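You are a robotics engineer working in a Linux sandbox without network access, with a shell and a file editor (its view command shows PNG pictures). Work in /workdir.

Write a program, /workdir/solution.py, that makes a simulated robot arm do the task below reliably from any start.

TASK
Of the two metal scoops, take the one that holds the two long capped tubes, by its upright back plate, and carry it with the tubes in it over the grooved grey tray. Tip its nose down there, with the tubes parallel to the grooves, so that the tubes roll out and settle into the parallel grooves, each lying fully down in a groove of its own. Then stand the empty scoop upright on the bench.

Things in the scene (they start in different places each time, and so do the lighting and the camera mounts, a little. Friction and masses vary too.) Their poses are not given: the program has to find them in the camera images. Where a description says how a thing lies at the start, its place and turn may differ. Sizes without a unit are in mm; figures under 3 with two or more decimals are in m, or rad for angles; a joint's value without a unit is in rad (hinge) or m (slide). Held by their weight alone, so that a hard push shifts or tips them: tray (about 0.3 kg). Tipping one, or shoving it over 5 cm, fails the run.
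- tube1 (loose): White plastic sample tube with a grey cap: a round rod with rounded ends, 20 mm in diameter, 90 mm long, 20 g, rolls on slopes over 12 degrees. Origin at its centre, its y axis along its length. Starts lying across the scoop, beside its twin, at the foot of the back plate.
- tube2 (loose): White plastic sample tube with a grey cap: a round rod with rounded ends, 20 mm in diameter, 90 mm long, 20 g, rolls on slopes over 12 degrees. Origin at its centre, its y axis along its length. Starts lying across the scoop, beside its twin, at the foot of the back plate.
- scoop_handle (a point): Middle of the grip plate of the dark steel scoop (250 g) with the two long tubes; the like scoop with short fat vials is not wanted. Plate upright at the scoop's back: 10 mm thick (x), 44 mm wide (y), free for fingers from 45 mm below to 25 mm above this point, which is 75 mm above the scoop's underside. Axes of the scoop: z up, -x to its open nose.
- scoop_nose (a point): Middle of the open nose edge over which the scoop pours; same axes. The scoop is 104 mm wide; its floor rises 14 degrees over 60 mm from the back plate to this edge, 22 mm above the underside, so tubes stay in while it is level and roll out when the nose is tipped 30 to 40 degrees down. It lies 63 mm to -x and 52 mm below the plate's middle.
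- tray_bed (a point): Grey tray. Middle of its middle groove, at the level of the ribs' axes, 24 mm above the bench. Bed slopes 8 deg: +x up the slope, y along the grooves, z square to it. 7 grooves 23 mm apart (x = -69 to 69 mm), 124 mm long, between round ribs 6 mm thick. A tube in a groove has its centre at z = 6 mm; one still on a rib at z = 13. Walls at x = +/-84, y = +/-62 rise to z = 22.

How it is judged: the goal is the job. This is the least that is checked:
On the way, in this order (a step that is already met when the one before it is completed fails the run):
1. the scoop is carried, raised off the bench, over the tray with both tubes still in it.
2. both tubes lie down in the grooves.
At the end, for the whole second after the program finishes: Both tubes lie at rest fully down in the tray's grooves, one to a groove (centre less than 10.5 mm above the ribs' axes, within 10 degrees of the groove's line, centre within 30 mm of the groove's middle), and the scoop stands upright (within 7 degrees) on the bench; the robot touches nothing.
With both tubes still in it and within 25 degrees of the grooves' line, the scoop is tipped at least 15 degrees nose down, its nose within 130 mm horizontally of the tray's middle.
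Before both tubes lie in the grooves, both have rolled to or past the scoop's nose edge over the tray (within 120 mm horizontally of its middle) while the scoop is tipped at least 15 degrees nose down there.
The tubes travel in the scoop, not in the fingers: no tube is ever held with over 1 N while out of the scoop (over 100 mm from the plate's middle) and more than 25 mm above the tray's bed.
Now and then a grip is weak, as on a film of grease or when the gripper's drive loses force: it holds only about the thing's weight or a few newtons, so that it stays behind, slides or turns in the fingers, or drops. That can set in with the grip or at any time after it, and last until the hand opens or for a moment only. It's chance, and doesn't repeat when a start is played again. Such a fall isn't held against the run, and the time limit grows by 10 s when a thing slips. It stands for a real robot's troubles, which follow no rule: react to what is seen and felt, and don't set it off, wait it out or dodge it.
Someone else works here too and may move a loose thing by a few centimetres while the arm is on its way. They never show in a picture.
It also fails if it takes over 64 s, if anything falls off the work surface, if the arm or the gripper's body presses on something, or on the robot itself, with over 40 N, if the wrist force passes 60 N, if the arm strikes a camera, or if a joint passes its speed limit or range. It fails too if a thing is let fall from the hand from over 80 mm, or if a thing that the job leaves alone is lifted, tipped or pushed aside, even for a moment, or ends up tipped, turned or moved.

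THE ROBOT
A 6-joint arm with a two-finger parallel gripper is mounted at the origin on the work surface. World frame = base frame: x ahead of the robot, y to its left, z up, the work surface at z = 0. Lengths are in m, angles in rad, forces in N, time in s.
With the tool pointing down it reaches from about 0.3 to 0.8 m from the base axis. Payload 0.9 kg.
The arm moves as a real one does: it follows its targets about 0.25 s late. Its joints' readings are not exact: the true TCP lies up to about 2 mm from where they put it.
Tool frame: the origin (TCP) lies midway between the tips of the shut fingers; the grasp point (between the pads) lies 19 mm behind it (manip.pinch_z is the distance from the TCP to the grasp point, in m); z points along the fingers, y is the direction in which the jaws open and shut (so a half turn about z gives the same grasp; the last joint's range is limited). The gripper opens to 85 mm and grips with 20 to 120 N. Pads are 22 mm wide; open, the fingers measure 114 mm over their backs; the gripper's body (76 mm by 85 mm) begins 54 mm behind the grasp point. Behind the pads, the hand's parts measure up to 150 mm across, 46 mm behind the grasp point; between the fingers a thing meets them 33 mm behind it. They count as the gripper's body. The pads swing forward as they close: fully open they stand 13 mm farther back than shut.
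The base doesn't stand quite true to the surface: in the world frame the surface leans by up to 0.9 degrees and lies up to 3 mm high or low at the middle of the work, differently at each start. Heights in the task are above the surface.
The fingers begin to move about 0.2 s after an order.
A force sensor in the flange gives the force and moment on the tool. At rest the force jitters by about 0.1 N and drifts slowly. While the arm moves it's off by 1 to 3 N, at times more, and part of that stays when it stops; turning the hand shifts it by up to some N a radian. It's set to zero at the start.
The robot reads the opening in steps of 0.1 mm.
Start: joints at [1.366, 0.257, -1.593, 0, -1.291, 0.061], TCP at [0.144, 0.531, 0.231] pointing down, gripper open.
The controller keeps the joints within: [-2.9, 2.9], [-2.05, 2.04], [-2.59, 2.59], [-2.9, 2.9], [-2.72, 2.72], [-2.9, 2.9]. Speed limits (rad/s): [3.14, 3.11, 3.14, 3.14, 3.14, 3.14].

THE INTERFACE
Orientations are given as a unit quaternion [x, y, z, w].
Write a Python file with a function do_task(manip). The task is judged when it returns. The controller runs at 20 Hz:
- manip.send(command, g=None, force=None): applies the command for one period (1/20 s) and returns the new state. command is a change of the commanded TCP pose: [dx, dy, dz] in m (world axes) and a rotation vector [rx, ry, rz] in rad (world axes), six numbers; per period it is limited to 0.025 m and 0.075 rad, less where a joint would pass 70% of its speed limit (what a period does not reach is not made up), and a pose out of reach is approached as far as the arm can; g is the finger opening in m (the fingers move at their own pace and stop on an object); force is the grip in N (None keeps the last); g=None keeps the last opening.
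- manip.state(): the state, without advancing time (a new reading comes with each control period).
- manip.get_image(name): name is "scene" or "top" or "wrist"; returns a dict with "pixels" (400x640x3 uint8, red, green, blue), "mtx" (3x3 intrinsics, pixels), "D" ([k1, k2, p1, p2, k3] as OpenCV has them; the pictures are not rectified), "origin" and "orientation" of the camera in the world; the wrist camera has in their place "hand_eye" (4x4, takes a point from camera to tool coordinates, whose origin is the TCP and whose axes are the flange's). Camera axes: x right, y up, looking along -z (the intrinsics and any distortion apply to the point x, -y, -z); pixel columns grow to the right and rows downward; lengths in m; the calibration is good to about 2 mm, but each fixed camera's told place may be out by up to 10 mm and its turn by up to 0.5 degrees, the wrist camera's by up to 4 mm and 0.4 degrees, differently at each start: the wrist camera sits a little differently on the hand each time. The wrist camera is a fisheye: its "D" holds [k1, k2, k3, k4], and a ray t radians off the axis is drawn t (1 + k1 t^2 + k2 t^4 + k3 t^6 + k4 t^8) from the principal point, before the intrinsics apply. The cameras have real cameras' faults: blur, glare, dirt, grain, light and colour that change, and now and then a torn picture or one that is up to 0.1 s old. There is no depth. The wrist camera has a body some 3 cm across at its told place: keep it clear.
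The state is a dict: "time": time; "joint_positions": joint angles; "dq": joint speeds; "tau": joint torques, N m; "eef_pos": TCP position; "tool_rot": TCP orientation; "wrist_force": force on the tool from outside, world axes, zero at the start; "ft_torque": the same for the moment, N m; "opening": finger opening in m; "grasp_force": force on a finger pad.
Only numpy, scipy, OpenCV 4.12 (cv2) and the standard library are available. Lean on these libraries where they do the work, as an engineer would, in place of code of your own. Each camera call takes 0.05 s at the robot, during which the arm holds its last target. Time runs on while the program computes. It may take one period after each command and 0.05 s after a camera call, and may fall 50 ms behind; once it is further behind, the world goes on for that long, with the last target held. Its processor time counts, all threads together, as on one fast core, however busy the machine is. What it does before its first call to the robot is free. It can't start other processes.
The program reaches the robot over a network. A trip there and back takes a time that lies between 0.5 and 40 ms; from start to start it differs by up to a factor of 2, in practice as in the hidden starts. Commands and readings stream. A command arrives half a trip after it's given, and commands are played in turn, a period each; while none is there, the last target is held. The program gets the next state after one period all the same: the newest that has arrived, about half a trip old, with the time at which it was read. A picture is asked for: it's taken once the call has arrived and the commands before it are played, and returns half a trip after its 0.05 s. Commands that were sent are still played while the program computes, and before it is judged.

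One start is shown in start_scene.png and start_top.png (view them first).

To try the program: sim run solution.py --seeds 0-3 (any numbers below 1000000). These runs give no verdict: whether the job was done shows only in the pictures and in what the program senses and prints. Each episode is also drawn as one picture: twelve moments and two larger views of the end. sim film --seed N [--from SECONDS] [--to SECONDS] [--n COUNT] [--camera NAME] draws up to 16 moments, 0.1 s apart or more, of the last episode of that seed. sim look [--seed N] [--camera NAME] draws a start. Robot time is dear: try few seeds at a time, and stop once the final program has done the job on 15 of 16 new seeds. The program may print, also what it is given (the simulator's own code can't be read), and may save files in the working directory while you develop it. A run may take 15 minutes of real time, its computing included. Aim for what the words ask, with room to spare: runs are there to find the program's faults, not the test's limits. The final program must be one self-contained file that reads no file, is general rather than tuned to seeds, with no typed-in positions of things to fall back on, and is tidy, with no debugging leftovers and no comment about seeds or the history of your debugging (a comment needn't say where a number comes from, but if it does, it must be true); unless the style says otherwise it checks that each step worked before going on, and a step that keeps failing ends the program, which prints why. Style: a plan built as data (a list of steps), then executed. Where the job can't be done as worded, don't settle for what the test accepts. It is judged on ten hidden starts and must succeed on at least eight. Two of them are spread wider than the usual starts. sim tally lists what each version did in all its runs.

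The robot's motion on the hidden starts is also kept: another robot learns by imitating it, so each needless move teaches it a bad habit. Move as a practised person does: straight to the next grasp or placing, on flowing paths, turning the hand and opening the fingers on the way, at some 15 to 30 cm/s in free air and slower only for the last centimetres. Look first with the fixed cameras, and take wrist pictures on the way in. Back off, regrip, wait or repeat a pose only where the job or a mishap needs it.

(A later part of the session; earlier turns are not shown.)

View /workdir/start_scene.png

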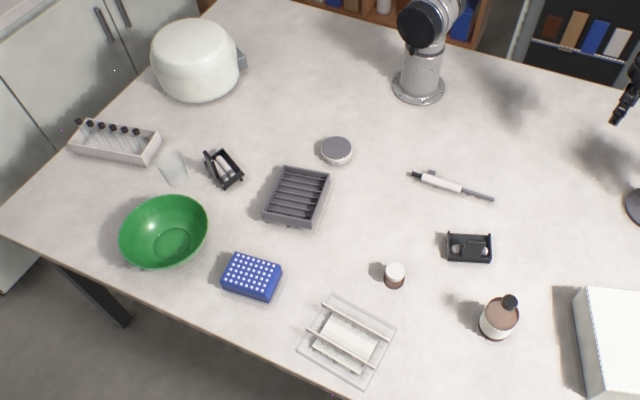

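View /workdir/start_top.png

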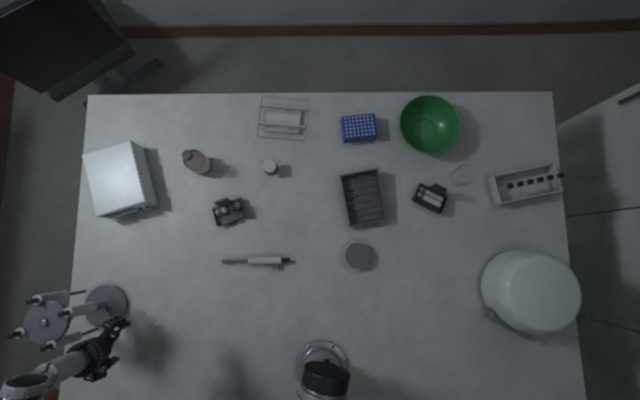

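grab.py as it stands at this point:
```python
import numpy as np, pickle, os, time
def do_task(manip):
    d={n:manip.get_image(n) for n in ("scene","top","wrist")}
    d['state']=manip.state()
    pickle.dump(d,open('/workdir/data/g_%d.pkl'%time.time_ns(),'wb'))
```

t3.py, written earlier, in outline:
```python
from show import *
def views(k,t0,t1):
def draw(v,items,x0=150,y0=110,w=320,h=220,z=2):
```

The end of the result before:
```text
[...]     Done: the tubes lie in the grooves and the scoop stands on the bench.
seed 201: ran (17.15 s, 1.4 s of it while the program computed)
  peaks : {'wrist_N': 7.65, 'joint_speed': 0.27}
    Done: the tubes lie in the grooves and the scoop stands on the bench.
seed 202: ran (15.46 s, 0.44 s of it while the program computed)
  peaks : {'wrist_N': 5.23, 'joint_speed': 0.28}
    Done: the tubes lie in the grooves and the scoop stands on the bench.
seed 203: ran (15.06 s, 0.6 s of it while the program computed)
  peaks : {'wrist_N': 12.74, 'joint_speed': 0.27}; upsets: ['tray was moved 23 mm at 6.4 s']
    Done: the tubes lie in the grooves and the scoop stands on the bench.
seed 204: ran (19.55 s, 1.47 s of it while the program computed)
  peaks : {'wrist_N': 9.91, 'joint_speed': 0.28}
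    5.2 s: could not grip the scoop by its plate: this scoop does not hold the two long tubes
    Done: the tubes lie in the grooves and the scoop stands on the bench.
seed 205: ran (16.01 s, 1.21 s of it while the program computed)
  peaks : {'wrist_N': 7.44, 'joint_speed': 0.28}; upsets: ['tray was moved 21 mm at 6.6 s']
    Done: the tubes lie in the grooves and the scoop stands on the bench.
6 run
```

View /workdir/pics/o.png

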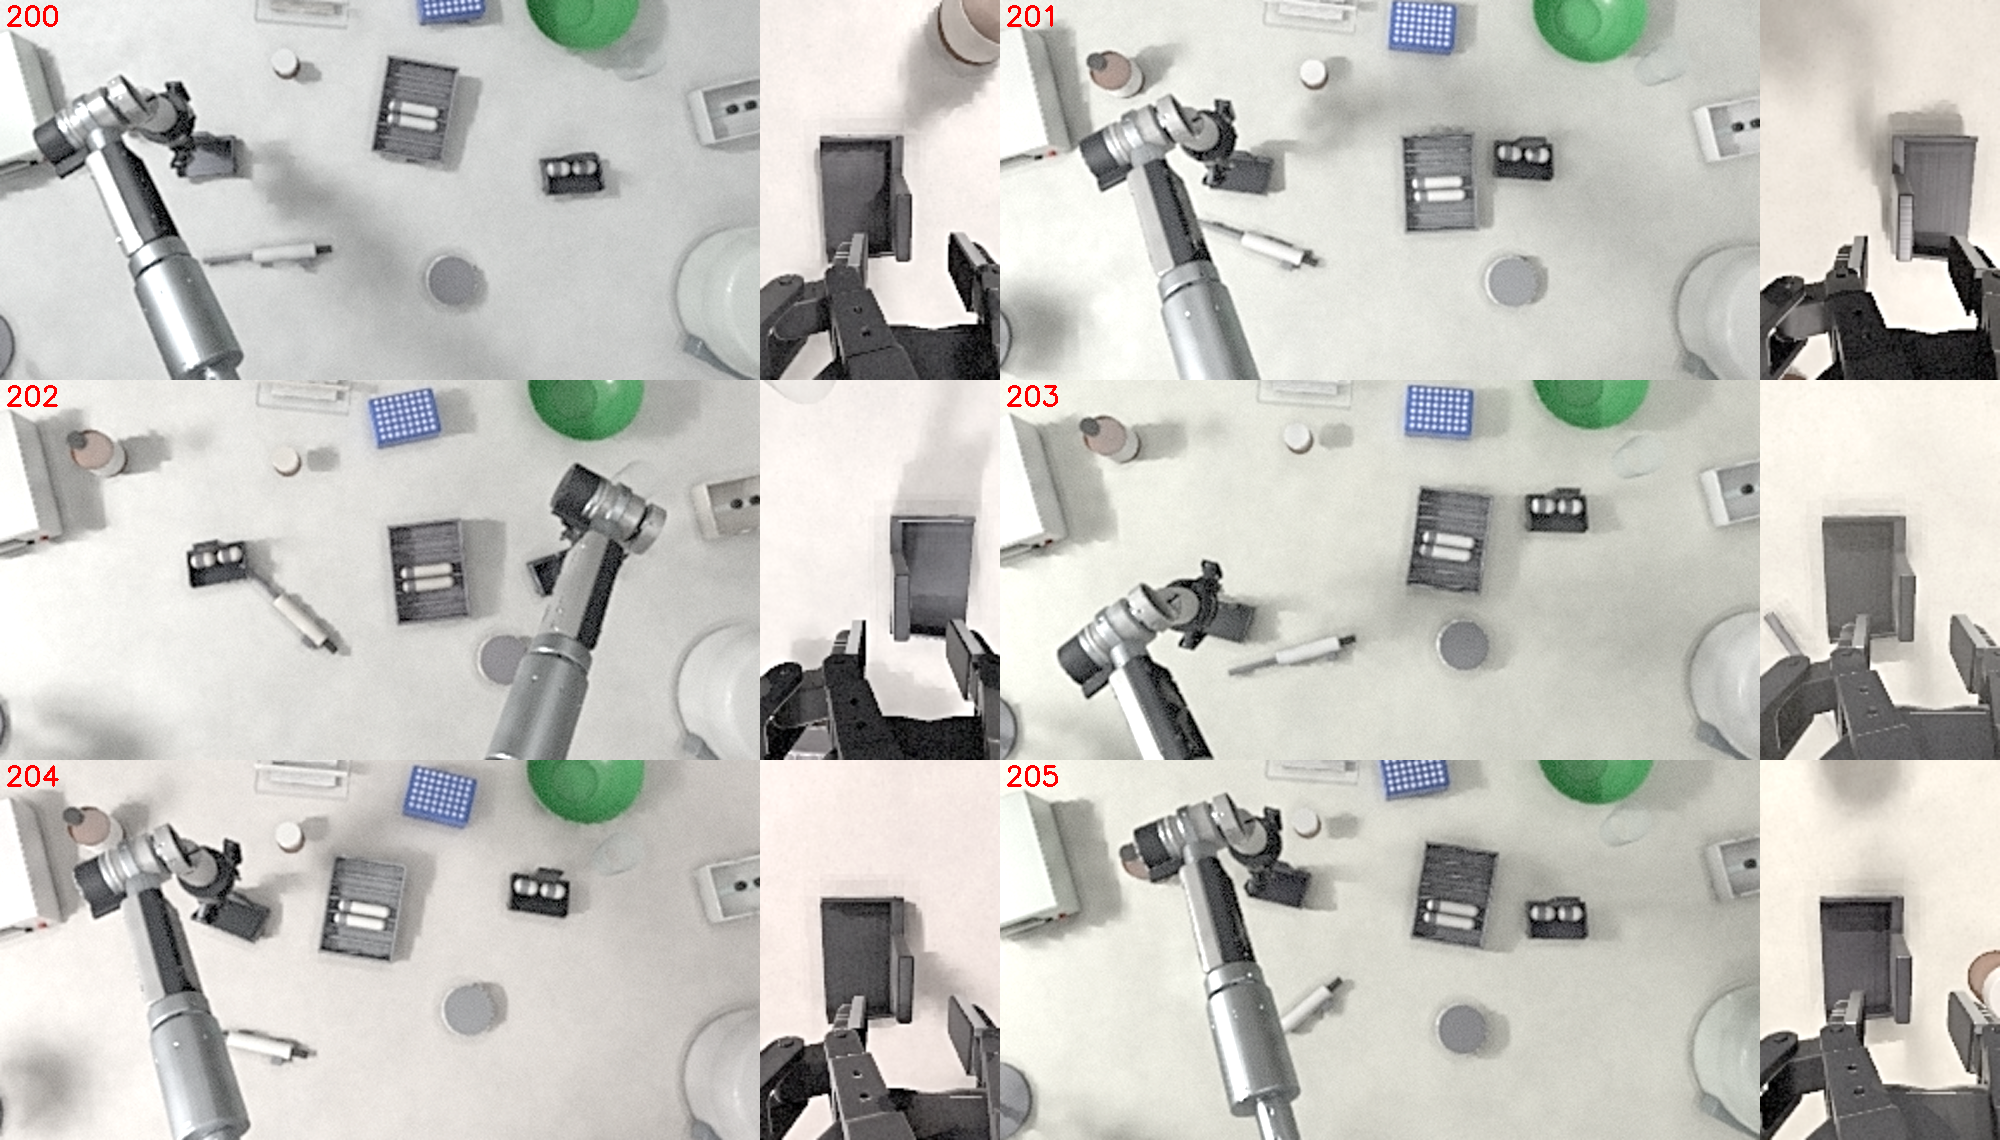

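```bash
cd /workdir && grep "204" f1.txt; cat > grab.py <<'E'
import pickle,time
def do_task(manip):
    pickle.dump([[manip.get_image(n) for n in ('top','scene')] for _ in range(3)],open('/workdir/data/s_%d.pkl'%time.time_ns(),'wb'))
E
sim run grab.py --seeds 204; ls data | grep -v "^r_"; ls *.py; sim look --help
```

```bash
cd /workdir && cp $(grep -o "/workdir/pics/film_[0-9]*_204.png" f1.txt) pics/p.png
```

View /workdir/pics/p.png

```text
seed 204: ran (19.55 s, 1.47 s of it while the program computed)
seed 204 drawn, picture: /workdir/pics/film_63_204.png
seed 204: ran (1.62 s)
  peaks (forces smoothed over 0.04 s; joint_speed as a share of its limit): {'wrist_N': 0.02, 'joint_speed': 0.0}
1 run
s0.pkl
s1.pkl
s10.pkl
s11.pkl
s12.pkl
s13.pkl
s14.pkl
s15.pkl
s2.pkl
s3.pkl
s4.pkl
s5.pkl
s6.pkl
s7.pkl
s8.pkl
s9.pkl
s_1799218039080497754.pkl
survey.pkl
dev.py
dev_i10.py
dev_i11.py
dev_i14.py
dev_i15.py
dev_i4.py
dev_i5.py
dev_i6.py
dev_i7.py
dev_skew.py
ed.py
ends.py
grab.py
inj.py
job.py
kin.py
mkskew.py
mont.py
sf2.py
shapefit.py
show.py
solution.py
speed.py
src.py
survey.py
t1.py
t10.py
t11.py
t12.py
t13.py
t14.py
t15.py
t16.py
t17.py
t2.py
t3.py
t4.py
t5.py
t6.py
t7.py
t8.py
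t9.py
tubes.py
u.py
vis.py
wrap.py
usage: sim look [-h] [--seed SEED] [--camera CAMERA]

options:
  -h, --help       show this help message and exit
  --seed SEED
  --camera CAMERA
```

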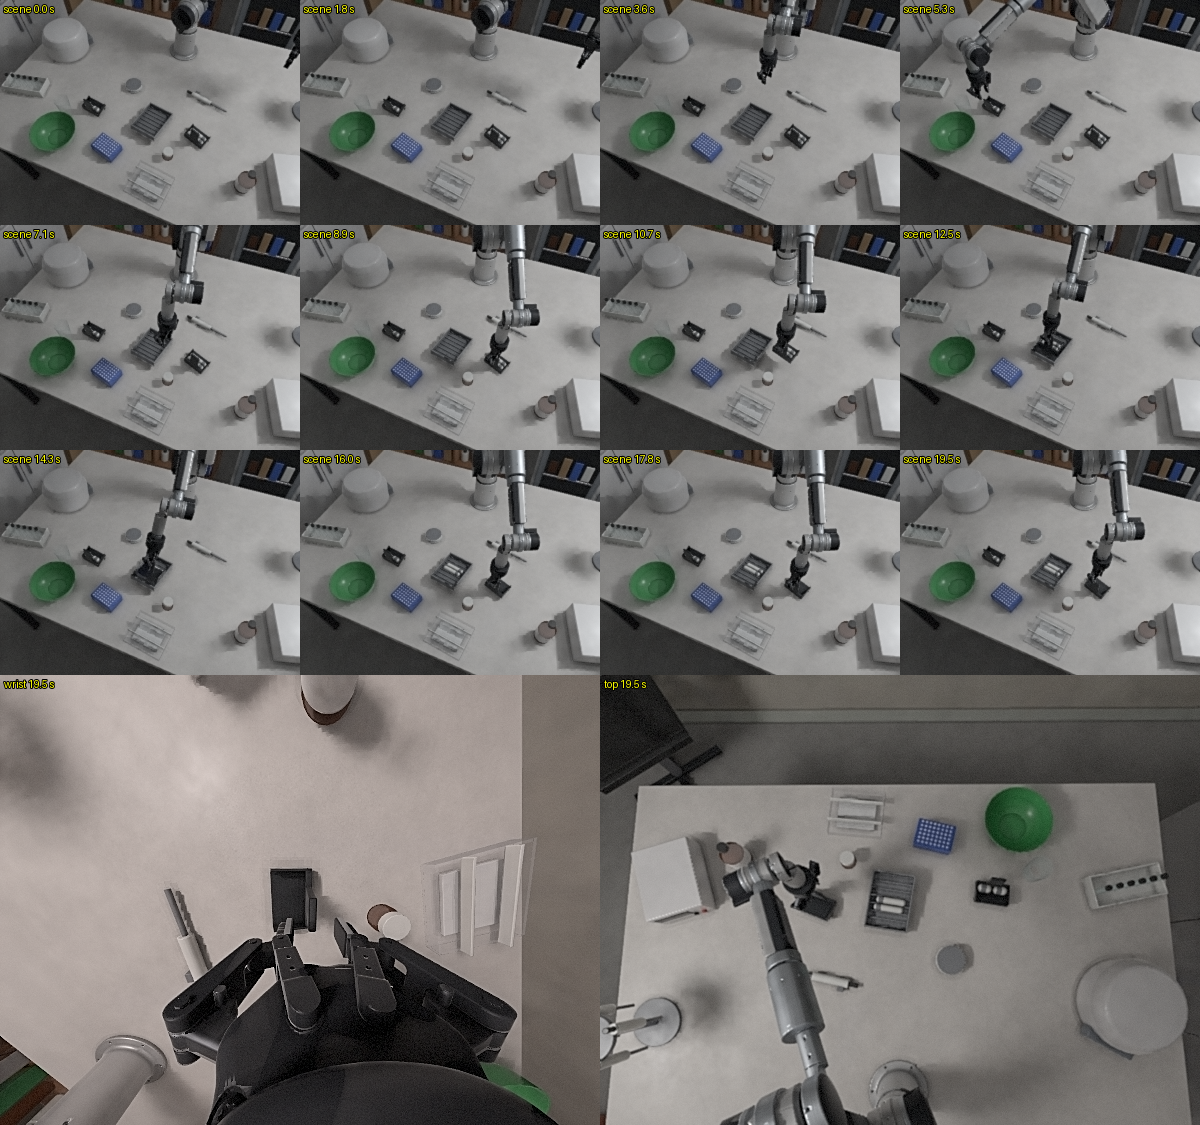

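```bash
cd /workdir && cat > t18.py <<'E'
from t3 import *
sets=[('204_%d'%i,p) for i,p in enumerate(pickle.load(open('data/s_1799218039080497754.pkl','rb')))]
d=pickle.load(open('data/s0.pkl','rb'));print(type(d),d.keys() if isinstance(d,dict) else len(d))
for i in range(16):
    d=pickle.load(open('data/s%d.pkl'%i,'rb'))
    try: sets.append(('s%d'%i,[d['top'],d['scene']]))
    except Exception as e: pass
for f in sorted(glob.glob('data/r_*.pkl')):
    try: log=pickle.load(open(f,'rb'))
    except Exception: continue
    sets.append((f[-10:-4],[e[2] for e in log if e[0]=='image'][:2]))
pickle.dump(sets,open('sets.pkl','wb'))
R=[]
for name,ims in sets:
    vs=[View(i) for i in ims]
    sc=[s for s in spot(vs,SCOOP,SCOOP_KERNELS,4) if s.score>.4]
    R.append((name,sc))
    print(name,'  '.join('(%.0f %.0f %.0f) %.2f t%.2f'%(*s.pose[:2,3]*1e3,np.degrees(heading(s.pose)),s.score,tubes_in(vs[0],s.top_pose)) for s in sc))
pickle.dump([(n,[tuple(s) for s in sc]) for n,sc in R],open('finds.pkl','wb'))
E
python3 t18.py
```

```text
<class 'dict'> dict_keys(['scene', 'top', 'wrist', 'state'])
204_0 (613 -299 -10) 0.78 t0.02  (578 236 -22) 0.56 t0.18  (537 10 -11) 0.42 t-0.02
204_1 (613 -299 -9) 0.78 t0.12  (578 236 -22) 0.57 t0.18  (537 10 -11) 0.42 t-0.00
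204_2 (613 -299 -10) 0.78 t0.05  (578 236 -22) 0.56 t0.19  (537 6 -11) 0.42 t0.01
s0 (558 -306 13) 0.75 t0.58  (573 338 -13) 0.64 t-0.13  (419 78 -18) 0.45 t0.06  (341 -143 56) 0.44 t0.00
s1 (428 -303 -0) 0.78 t0.46  (526 340 19) 0.77 t-0.16  (651 49 15) 0.48 t-0.06
s2 (505 -298 -17) 0.79 t0.63  (586 338 -33) 0.69 t-0.20  (458 95 79) 0.43 t0.01
s3 (525 -244 -24) 0.75 t0.58  (522 263 6) 0.72 t-0.20  (486 146 75) 0.45 t0.03  (596 65 -14) 0.41 t0.07
s4 (585 -253 -17) 0.76 t0.56  (506 310 1) 0.70 t-0.23  (485 -8 1) 0.44 t0.05
s5 (476 -267 -12) 0.77 t-0.34  (473 210 -22) 0.74 t0.55  (545 75 -6) 0.40 t0.01
s6 (532 -287 35) 0.77 t-0.42  (528 310 11) 0.74 t0.52  (576 43 87) 0.42 t0.02
s7 (508 -329 -4) 0.77 t0.63  (506 337 -16) 0.74 t-0.17  (694 -29 -10) 0.42 t0.02  (596 -25 -13) 0.41 t-0.01
s8 (534 -302 -14) 0.78 t-0.18  (589 183 -8) 0.77 t0.57  (433 17 8) 0.44 t0.07  (513 30 9) 0.44 t0.03
s9 (470 -362 -36) 0.77 t-0.25  (594 384 25) 0.62 t0.43
s10 (604 -153 24) 0.74 t0.61  (507 296 -12) 0.70 t-0.20  (561 42 80) 0.43 t0.02
s11 (570 -309 15) 0.75 t-0.18  (565 310 -35) 0.69 t0.36  (505 -66 -16) 0.49 t-0.01  (581 -40 77) 0.48 t0.05
s12 (587 -291 -12) 0.77 t0.62  (540 242 -13) 0.70 t-0.20  (620 461 -62) 0.41 t-0.01
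s13 (645 -214 -18) 0.78 t0.56  (486 352 22) 0.68 t-0.12
s14 (527 -321 -37) 0.78 t-0.16  (467 419 12) 0.64 t0.44  (673 56 13) 0.46 t0.03  (568 35 16) 0.40 t0.02
s15 (510 -227 24) 0.76 t-0.42  (475 211 -14) 0.71 t0.51  (411 61 83) 0.42 t0.01
476625 (558 -306 13) 0.75 t0.58  (573 338 -13) 0.64 t-0.13  (419 77 -18) 0.45 t0.05  (340 -143 57) 0.44 t0.00
197942 (505 -298 -17) 0.79 t0.62  (586 338 -33) 0.69 t-0.27  (458 95 79) 0.43 t0.01
597888 (558 -306 13) 0.75 t0.58  (573 338 -13) 0.64 t-0.13  (419 77 -18) 0.45 t0.05  (340 -143 57) 0.44 t0.00
658158 (428 -303 -0) 0.78 t0.46  (526 340 19) 0.77 t-0.17  (651 49 15) 0.48 t-0.06
647281 (476 -267 -13) 0.77 t-0.35  (473 210 -23) 0.74 t0.55  (542 53 -7) 0.41 t0.01
070937 (525 -244 -24) 0.75 t0.58  (522 263 6) 0.72 t-0.19  (486 146 75) 0.45 t0.03  (596 65 -14) 0.42 t0.07
830224 (585 -253 -17) 0.76 t0.56  (506 310 1) 0.69 t-0.23  (485 -8 1) 0.45 t0.05
565009 (532 -287 35) 0.77 t-0.39  (528 310 11) 0.74 t0.50  (576 43 87) 0.42 t0.03
526270 (604 -153 25) 0.74 t0.61  (507 296 -12) 0.70 t-0.21  (561 42 80) 0.43 t0.02
278624 (534 -302 -14) 0.78 t-0.17  (589 183 -8) 0.77 t0.57  (433 17 8) 0.44 t0.08
896896 (508 -329 -4) 0.77 t0.63  (506 337 -16) 0.74 t-0.18  (695 -29 -10) 0.42 t0.03  (597 -25 -13) 0.41 t-0.01
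379890 (470 -362 -37) 0.77 t-0.23  (594 384 25) 0.62 t0.44
742951 (570 -309 15) 0.75 t-0.18  (565 310 -35) 0.69 t0.33  (581 -41 77) 0.48 t0.05  (505 -65 -15) 0.43 t0.00
646837 (587 -291 -12) 0.77 t0.63  (540 242 -13) 0.71 t-0.21  (620 461 -62) 0.41 t-0.01
905613 (645 -214 -18) 0.78 t0.56  (486 352 23) 0.67 t-0.10
724353 (527 -320 -37) 0.77 t-0.19  (467 418 11) 0.63 t0.47  (673 56 13) 0.46 t0.03  (342 -192 -30) 0.42 t0.00
772098 (510 -227 24) 0.76 t-0.43  (475 211 -14) 0.71 t0.51  (412 61 83) 0.42 t0.02
857241 (532 -287 35) 0.77 t-0.39  (528 310 11) 0.74 t0.50  (576 43 87) 0.42 t0.03
163129 (604 -153 25) 0.74 t0.61  (507 296 -12) 0.70 t-0.21  (561 42 80) 0.43 t0.02
523846 (570 -309 15) 0.75 t-0.18  (565 310 -35) 0.69 t0.33  (581 -41 77) 0.48 t0.05  (505 -65 -15) 0.43 t0.00
404998 (527 -320 -37) 0.77 t-0.19  (467 418 11) 0.63 t0.47  (673 56 13) 0.46 t0.03  (342 -192 -30) 0.42 t0.00
562446 (510 -227 24) 0.76 t-0.43  (475 211 -14) 0.71 t0.51  (412 61 83) 0.42 t0.02
340510 (604 -153 25) 0.74 t0.61  (507 296 -12) 0.70 t-0.21  (561 42 80) 0.43 t0.02
325742 (570 -309 15) 0.75 t-0.18  (565 310 -35) 0.69 t0.33  (581 -41 77) 0.48 t0.05  (505 -65 -15) 0.43 t0.00
932949 (525 -244 -24) 0.75 t0.58  (522 263 6) 0.72 t-0.19  (486 146 75) 0.45 t0.03  (596 65 -14) 0.42 t0.07
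608756 (476 -267 -13) 0.77 t-0.35  (473 210 -23) 0.74 t0.55  (542 53 -7) 0.41 t0.01
416518 (479 -190 38) 0.71 t0.55  (567 263 0) 0.65 t-0.24
984004 (586 -333 -2) 0.79 t-0.18  (469 347 21) 0.71 t0.58  (494 9 -5) 0.42 t0.13
728720 (560 -311 1) 0.78 t-0.52  (606 384 15) 0.64 t0.43  (499 27 -18) 0.40 t0.04
817059 (560 -311 1) 0.78 t-0.52  (606 384 15) 0.64 t0.43  (499 27 -18) 0.40 t0.04
164220 (560 -311 1) 0.78 t-0.52  (606 384 15) 0.64 t0.43  (499 27 -18) 0.40 t0.04
333475 (584 -329 16) 0.76 t-0.45  (587 197 8) 0.73 t0.54  (663 -115 12) 0.41 t-0.02  (554 -149 -80) 0.40 t-0.01
155266 (604 -153 25) 0.74 t0.61  (507 296 -12) 0.70 t-0.21  (561 42 80) 0.43 t0.02
805829 (584 -329 16) 0.76 t-0.45  (587 197 8) 0.73 t0.54  (663 -115 12) 0.41 t-0.02  (554 -149 -80) 0.40 t-0.01
```

```bash
cd /workdir && cat > t19.py <<'E'
from t3 import *
sets=dict(pickle.load(open('sets.pkl','rb')));F=dict(pickle.load(open('finds.pkl','rb')))
rows=[]
for name in ('204_1','s9'):
  ims=sets[name];row=[]
  for sc,T,Tt in F[name][:2]:
    for i,im in enumerate(ims):
        v=View(im);v.px=im['pixels'];c=v.project(T[:3,3][None])[0].astype(int)
        TT=Tt if i==0 else displaced(Tt,2*difference(Tt,T))
        row.append(draw(v,[(SCOOP,TT)],c[0]-35,c[1]-30,70,70,7));print(name,i,fmt(TT),search(v,SCOOP,TT,square(.002,.001),NO_TURN,60)[0])
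  rows.append(np.hstack(row))
cv2.imwrite('pics/o.png',np.vstack(rows))
E
python3 t19.py
```

View /workdir/pics/o.png

```text
204_1 0 (616.7 -303.4 -0.1 | -0.0 -0.0 -9.4) 0.7829856872558594
204_1 1 (609.5 -294.1 -0.2 | 0.0 -0.0 -9.5) 0.7965869903564453
204_1 0 (581.6 232.4 0.0 | 0.0 -0.0 -21.4) 0.3960823694864909
204_1 1 (574.3 239.1 -0.2 | 0.0 -0.0 -21.8) 0.7859850565592448
s9 0 (475.0 -364.0 -0.2 | 0.0 -0.0 -36.9) 0.7972835540771485
s9 1 (465.3 -359.1 -0.1 | 0.0 -0.0 -36.1) 0.761126963297526
s9 0 (599.8 382.1 -0.1 | 0.0 -0.0 26.1) 0.6137303670247396
s9 1 (588.6 386.1 -0.1 | -0.0 -0.0 23.8) 0.6748072306315104
```

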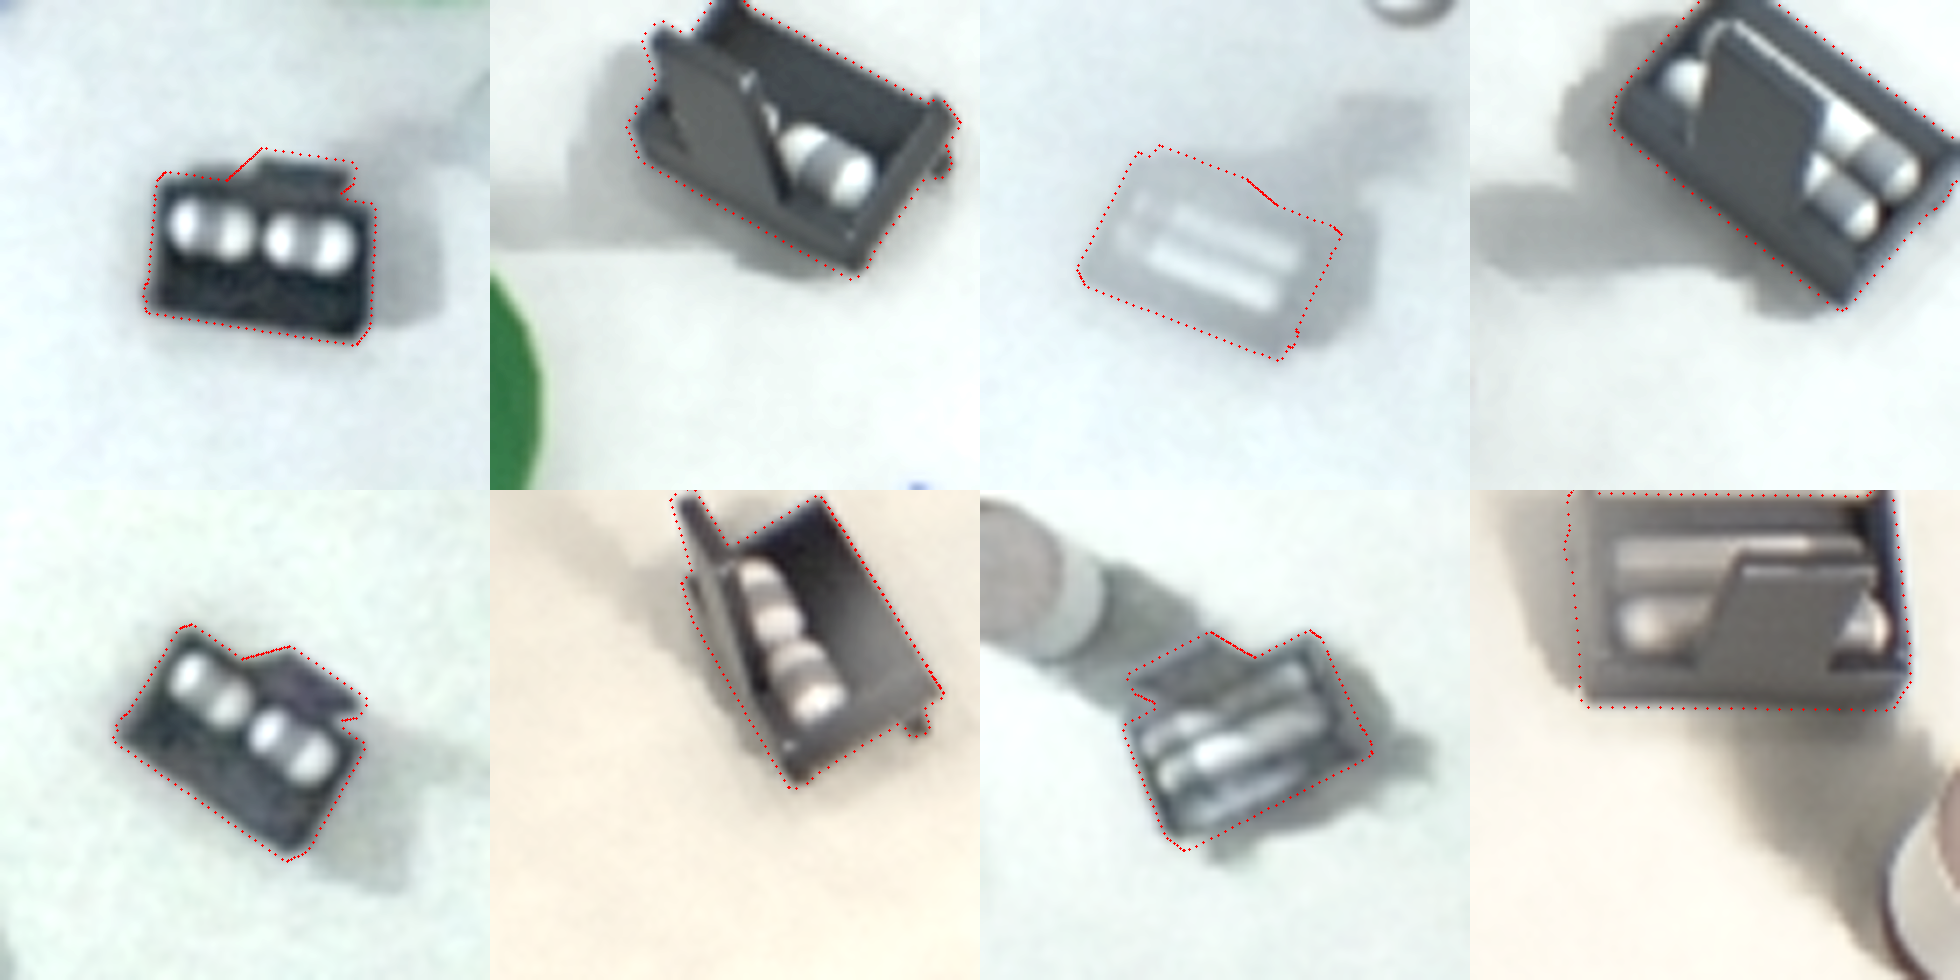

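```bash
cd /workdir && cat > t20.py <<'E'
from t3 import *
from multiprocessing import Pool
cv2.setNumThreads(1)
sets=dict(pickle.load(open('sets.pkl','rb')))
names=['204_1','416518','984004','728720','333475']+['s%d'%i for i in range(16)]
def glare(im,p,a):
    v=View(im);c=v.project(p[None])[0];y,x=np.mgrid[:400,:640];w=a*np.exp(-((x-c[0])**2+(y-c[1])**2)**2/(2*55**4))[...,None]
    px=im['pixels'].astype(float);b=np.percentile(px,85);return dict(im,pixels=np.uint8((px*(1-w)+w*b+w*np.random.randn(400,640,1)*2).clip(0,255)))
def norm_t(v,T):
    g=np.log(sample(v.grey,v.project(apply(T,grid(np.linspace(-.055,-.008,20),np.linspace(-.045,.045,20),[.027])))[None])+.1)
    return tubes_in(v,T)/(g.std()+.02)
def run(ims):
    vs=[View(i) for i in ims]
    trs=spot(vs,TRAY,TRAY_KERNELS,2,TRAY_BED,ribs_in);tr=trs[0]
    sc=[s for s in spot(vs,SCOOP,SCOOP_KERNELS,4) if apart(s.pose,tr.pose)>.09]
    return vs,trs,sc
def job(n):
    ims=sets[n];vs,trs,sc=run(ims);W=max(sc[:2],key=lambda s:norm_t(vs[0],s.top_pose));Tr=trs[0];o=[]
    for lab,i,T in (('none',0,None),('top/scoop',0,W.pose),('scn/scoop',1,W.pose),('top/tray',0,Tr.pose),('scn/tray',1,Tr.pose)):
        if n=='204_1' and lab=='top/scoop': continue
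        m=list(ims)
        if T is not None: m[i]=glare(m[i],T[:3,3]+[-.02,0,.02],.85)
        vs,trs,sc=run(m)
        o.append('%s %-9s tray %.2f/%.2f e%3.0f a%3.0f | '%(n,lab,trs[0].score,trs[1].score if len(trs)>1 else 0,apart(trs[0].pose,Tr.pose)*1e3,np.degrees(heading(trs[0].pose)-heading(Tr.pose)))+'  '.join('%s%.2f n%.1f'%('*e%.0f '%(apart(s.pose,W.pose)*1e3) if apart(s.pose,W.pose)<.06 else '',s.score,norm_t(vs[0],s.top_pose)) for s in sc[:3]))
    return o
if __name__=='__main__':
    with Pool(4) as p: R=sum(p.map(job,names),[])
    print('\n'.join(sorted(R,key=lambda l:l.split()[1])))
E
OMP_NUM_THREADS=1 OPENBLAS_NUM_THREADS=1 python3 t20.py
```

```text
204_1 none      tray 0.64/0.32 e  0 a  0 | 0.78 n0.2  *e0 0.57 n1.5
416518 none      tray 0.66/0.32 e  0 a  0 | *e0 0.71 n1.2  0.65 n-0.7  0.38 n0.0
984004 none      tray 0.67/0.34 e  0 a  0 | 0.79 n-0.4  *e0 0.71 n1.3
728720 none      tray 0.59/0.47 e  0 a  0 | 0.78 n-1.1  *e0 0.64 n1.3
333475 none      tray 0.71/0.24 e  0 a  0 | 0.76 n-1.1  *e0 0.73 n1.4
s0 none      tray 0.53/0.36 e  0 a  0 | *e0 0.75 n1.3  0.64 n-0.8  0.44 n0.0
s1 none      tray 0.85/0.35 e  0 a  0 | *e0 0.78 n1.2  0.77 n-0.6
s2 none      tray 0.65/0.39 e  0 a  0 | *e0 0.79 n1.2  0.69 n-0.3  0.37 n-0.1
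s3 none      tray 0.65/0.40 e  0 a  0 | *e0 0.75 n1.2  0.72 n-0.7
s4 none      tray 0.61/0.41 e  0 a  0 | *e0 0.76 n1.2  0.70 n-0.7
s5 none      tray 0.66/0.26 e  0 a  0 | 0.77 n-0.9  *e0 0.74 n1.5
s6 none      tray 0.68/0.44 e  0 a  0 | 0.77 n-0.9  *e0 0.74 n0.9
s7 none      tray 0.74/0.38 e  0 a  0 | *e0 0.77 n1.2  0.74 n-0.4
s8 none      tray 0.64/0.32 e  0 a  0 | 0.78 n-0.3  *e0 0.77 n1.3
s9 none      tray 0.69/0.38 e  0 a  0 | 0.77 n-0.6  *e0 0.62 n1.6
s10 none      tray 0.63/0.35 e  0 a  0 | *e0 0.74 n1.3  0.70 n-0.4
s11 none      tray 0.73/0.28 e  0 a  0 | 0.75 n-0.7  *e0 0.69 n1.5
s12 none      tray 0.73/0.35 e  0 a  0 | *e0 0.77 n1.2  0.70 n-0.5  0.41 n-0.1
s13 none      tray 0.73/0.36 e  0 a  0 | *e0 0.78 n1.2  0.68 n-0.4
s14 none      tray 0.66/0.32 e  0 a  0 | 0.78 n-0.3  *e0 0.64 n1.6
s15 none      tray 0.79/0.29 e  0 a  0 | 0.76 n-0.9  *e0 0.71 n1.7
204_1 scn/scoop tray 0.61/0.32 e  0 a  0 | 0.78 n0.2
416518 scn/scoop tray 0.63/0.30 e  0 a -0 | 0.65 n-0.7  *e0 0.51 n1.2  0.49 n1.3
984004 scn/scoop tray 0.67/0.34 e  0 a -0 | 0.79 n-0.4  *e0 0.51 n1.3  0.43 n-0.0
728720 scn/scoop tray 0.59/0.32 e  0 a  0 | 0.78 n-1.1  0.53 n0.4
333475 scn/scoop tray 0.71/0.24 e  0 a  0 | 0.76 n-1.1  *e0 0.53 n1.4
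s0 scn/scoop tray 0.53/0.36 e  0 a -0 | 0.64 n-0.8  *e0 0.52 n1.3  0.44 n-0.0
s1 scn/scoop tray 0.85/0.27 e  0 a -0 | 0.77 n-0.6  *e0 0.55 n1.2  0.39 n-0.1
s2 scn/scoop tray 0.65/0.39 e  0 a -0 | 0.69 n-0.3  *e0 0.55 n1.2  0.38 n0.1
s3 scn/scoop tray 0.65/0.38 e  0 a  0 | 0.72 n-0.7  *e0 0.51 n1.2  0.41 n0.1
s4 scn/scoop tray 0.60/0.35 e  1 a -0 | 0.69 n-0.7  *e0 0.53 n1.2  0.43 n0.1
s5 scn/scoop tray 0.61/0.26 e  0 a -0 | 0.77 n-0.9  *e0 0.52 n1.5  0.40 n-0.1
s6 scn/scoop tray 0.68/0.37 e  0 a -0 | 0.77 n-0.9  *e0 0.50 n0.9
s7 scn/scoop tray 0.74/0.38 e  0 a  0 | 0.74 n-0.4  *e0 0.54 n1.2
s8 scn/scoop tray 0.61/0.32 e  2 a -0 | 0.78 n-0.3  *e0 0.54 n1.3
s9 scn/scoop tray 0.69/0.38 e  0 a  0 | 0.77 n-0.6  0.27 n-0.1
s10 scn/scoop tray 0.55/0.35 e  0 a -0 | 0.70 n-0.4  *e0 0.52 n1.3  0.40 n-0.3
s11 scn/scoop tray 0.73/0.28 e  0 a  0 | 0.75 n-0.7  0.43 n-0.0
s12 scn/scoop tray 0.73/0.30 e  0 a  0 | 0.70 n-0.5  *e0 0.53 n1.2  0.41 n-0.1
s13 scn/scoop tray 0.73/0.34 e  0 a  0 | 0.68 n-0.4  *e0 0.56 n1.2  0.39 n0.0
s14 scn/scoop tray 0.66/0.32 e  0 a  0 | 0.78 n-0.3  0.40 n0.1  *e0 0.39 n1.6
s15 scn/scoop tray 0.70/0.29 e  0 a  0 | 0.76 n-0.9  *e0 0.50 n1.7  0.39 n-0.0
204_1 scn/tray  tray 0.42/0.33 e  0 a -0 | 0.78 n0.2  *e0 0.54 n1.5
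416518 scn/tray  tray 0.42/0.37 e  8 a -1 | *e0 0.70 n1.2  0.64 n-0.7  0.49 n1.3
984004 scn/tray  tray 0.45/0.34 e  0 a -0 | 0.79 n-0.4  *e0 0.71 n1.3
728720 scn/tray  tray 0.47/0.39 e353 a 33 | 0.78 n-1.1  0.43 n0.0  0.26 n0.2
333475 scn/tray  tray 0.49/0.34 e  0 a -0 | *e0 0.73 n1.4  0.72 n-1.1
s0 scn/tray  tray 0.36/0.34 e298 a  3 | *e0 0.75 n1.3  0.42 n0.0  0.29 n0.4
s1 scn/tray  tray 0.62/0.35 e  0 a  0 | *e0 0.78 n1.2  0.77 n-0.6  0.40 n-0.1
s2 scn/tray  tray 0.43/0.39 e  0 a -0 | *e0 0.79 n1.2  0.69 n-0.3  0.37 n-0.1
s3 scn/tray  tray 0.43/0.40 e  0 a  0 | *e0 0.75 n1.2  0.68 n-0.7  0.41 n0.0
s4 scn/tray  tray 0.42/0.41 e  9 a -0 | *e0 0.75 n1.2  0.69 n-0.7  0.28 n-0.1
s5 scn/tray  tray 0.45/0.42 e  0 a -0 | 0.77 n-0.9  *e0 0.70 n1.5  0.40 n-0.0
s6 scn/tray  tray 0.47/0.44 e  0 a -0 | 0.77 n-0.9  *e0 0.74 n0.9
s7 scn/tray  tray 0.48/0.38 e  0 a -0 | *e0 0.77 n1.2  0.74 n-0.4  0.44 n-0.0
s8 scn/tray  tray 0.46/0.40 e  0 a -0 | 0.78 n-0.3  *e0 0.75 n1.3
s9 scn/tray  tray 0.48/0.38 e  0 a -0 | 0.77 n-0.6  *e0 0.62 n1.6
s10 scn/tray  tray 0.41/0.35 e  0 a -0 | 0.70 n-0.4  *e0 0.69 n1.3  0.40 n-0.3
s11 scn/tray  tray 0.47/0.34 e  0 a  0 | 0.73 n-0.7  *e0 0.69 n1.5  0.33 n-0.1
s12 scn/tray  tray 0.49/0.35 e  0 a  0 | *e0 0.77 n1.2  0.68 n-0.5  0.41 n-0.1
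s13 scn/tray  tray 0.47/0.38 e  1 a  0 | *e0 0.78 n1.2  0.67 n-0.4  0.39 n0.0
s14 scn/tray  tray 0.44/0.37 e  0 a -0 | 0.77 n-0.3  *e0 0.64 n1.6
s15 scn/tray  tray 0.50/0.39 e  0 a  0 | 0.76 n-0.9  *e0 0.69 n1.7  0.37 n0.0
416518 top/scoop tray 0.58/0.35 e  1 a -0 | 0.65 n-0.7  *e0 0.48 n0.8  0.38 n0.1
984004 top/scoop tray 0.67/0.34 e  0 a  0 | 0.79 n-0.4  *e1 0.50 n1.1
728720 top/scoop tray 0.60/0.34 e  0 a  0 | 0.78 n-1.1  *e1 0.44 n0.9
333475 top/scoop tray 0.71/0.24 e  0 a -0 | 0.76 n-1.1  *e0 0.51 n1.1
s0 top/scoop tray 0.53/0.36 e  1 a  1 | 0.64 n-0.8  *e0 0.52 n1.0  0.40 n0.5
s1 top/scoop tray 0.85/0.27 e  0 a  0 | 0.77 n-0.6  *e9 0.35 n0.7
s2 top/scoop tray 0.65/0.39 e  0 a  0 | 0.69 n-0.3  *e0 0.56 n1.0  0.37 n-0.1
s3 top/scoop tray 0.65/0.37 e  0 a -0 | 0.72 n-0.7  *e0 0.53 n1.0  0.34 n-0.1
s4 top/scoop tray 0.55/0.35 e  1 a -0 | 0.69 n-0.7  *e0 0.53 n1.1
s5 top/scoop tray 0.58/0.34 e  1 a -0 | 0.77 n-0.9  *e0 0.53 n1.1  0.41 n-0.0
s6 top/scoop tray 0.67/0.32 e  0 a  0 | 0.77 n-0.9  *e2 0.50 n0.9
s7 top/scoop tray 0.74/0.38 e  0 a  0 | 0.74 n-0.4  *e0 0.54 n0.9
s8 top/scoop tray 0.58/0.40 e  0 a  0 | 0.78 n-0.3  *e1 0.53 n1.0  0.43 n0.0
s9 top/scoop tray 0.69/0.38 e  0 a  0 | 0.77 n-0.6  *e0 0.42 n1.0
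s10 top/scoop tray 0.53/0.41 e  1 a  0 | 0.70 n-0.4  *e0 0.51 n1.0  0.41 n-0.3
s11 top/scoop tray 0.73/0.28 e  0 a  0 | 0.75 n-0.7  *e0 0.48 n0.9
s12 top/scoop tray 0.73/0.30 e  0 a  0 | 0.70 n-0.5  *e1 0.52 n1.0  0.41 n-0.1
s13 top/scoop tray 0.73/0.32 e  0 a  0 | 0.68 n-0.4  *e0 0.55 n1.0
s14 top/scoop tray 0.66/0.32 e  0 a  0 | 0.78 n-0.3  *e1 0.46 n1.0
s15 top/scoop tray 0.63/0.37 e  1 a  0 | 0.76 n-0.9  *e1 0.50 n1.0  0.42 n-0.2
204_1 top/tray  tray 0.48/0.35 e  0 a  0 | 0.78 n0.2  *e0 0.53 n1.4  0.35 n0.8
416518 top/tray  tray 0.46/0.32 e  1 a -0 | *e0 0.68 n1.1  0.60 n-0.7  0.41 n0.1
984004 top/tray  tray 0.49/0.46 e330 a 30 | 0.78 n-0.4  0.41 n-0.2  0.35 n0.0
728720 top/tray  tray 0.46/0.34 e353 a 32 | 0.78 n-1.1  0.29 n-0.1
333475 top/tray  tray 0.47/0.30 e  1 a -1 | *e0 0.72 n1.4  0.66 n-0.5  0.30 n-0.1
s0 top/tray  tray 0.42/0.36 e 26 a  2 | *e0 0.75 n1.3  0.64 n-0.8  0.40 n0.5
s1 top/tray  tray 0.62/0.35 e  1 a  0 | *e0 0.78 n1.2  0.77 n-0.6  0.40 n0.0
s2 top/tray  tray 0.45/0.39 e  0 a  0 | *e0 0.79 n1.2  0.69 n-0.3  0.40 n-0.0
s3 top/tray  tray 0.42/0.38 e  2 a -0 | *e0 0.75 n1.2  0.60 n-0.4  0.34 n-0.1
s4 top/tray  tray 0.40/0.40 e269 a-18 | 0.69 n-0.7  0.49 n0.1  0.33 n0.1
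s5 top/tray  tray 0.46/0.34 e  1 a  0 | 0.77 n-0.9  *e0 0.67 n1.3  0.41 n-0.0
s6 top/tray  tray 0.45/0.41 e  0 a -0 | 0.77 n-0.9  *e1 0.71 n1.0  0.43 n-0.1
s7 top/tray  tray 0.53/0.38 e  0 a  0 | *e0 0.77 n1.2  0.74 n-0.4  0.44 n-0.0
s8 top/tray  tray 0.44/0.40 e  1 a -0 | 0.78 n-0.4  *e0 0.69 n1.2  0.37 n0.1
s9 top/tray  tray 0.49/0.38 e  0 a  0 | 0.77 n-0.6  *e0 0.62 n1.6
s10 top/tray  tray 0.45/0.41 e  1 a  0 | 0.68 n-0.4  *e0 0.66 n1.1  0.41 n-0.3
s11 top/tray  tray 0.51/0.36 e  0 a -0 | 0.69 n-0.4  *e0 0.68 n1.5
s12 top/tray  tray 0.37/0.32 e601 a 37 | *e0 0.77 n1.2  0.62 n-0.4  0.41 n-0.1
s13 top/tray  tray 0.53/0.36 e  0 a -0 | *e0 0.78 n1.2  0.62 n-0.4  0.44 n0.2
s14 top/tray  tray 0.44/0.36 e  0 a -0 | 0.77 n-0.4  *e0 0.64 n1.6
s15 top/tray  tray 0.56/0.36 e  1 a -0 | 0.74 n-0.7  *e0 0.62 n1.3  0.42 n-0.2
```

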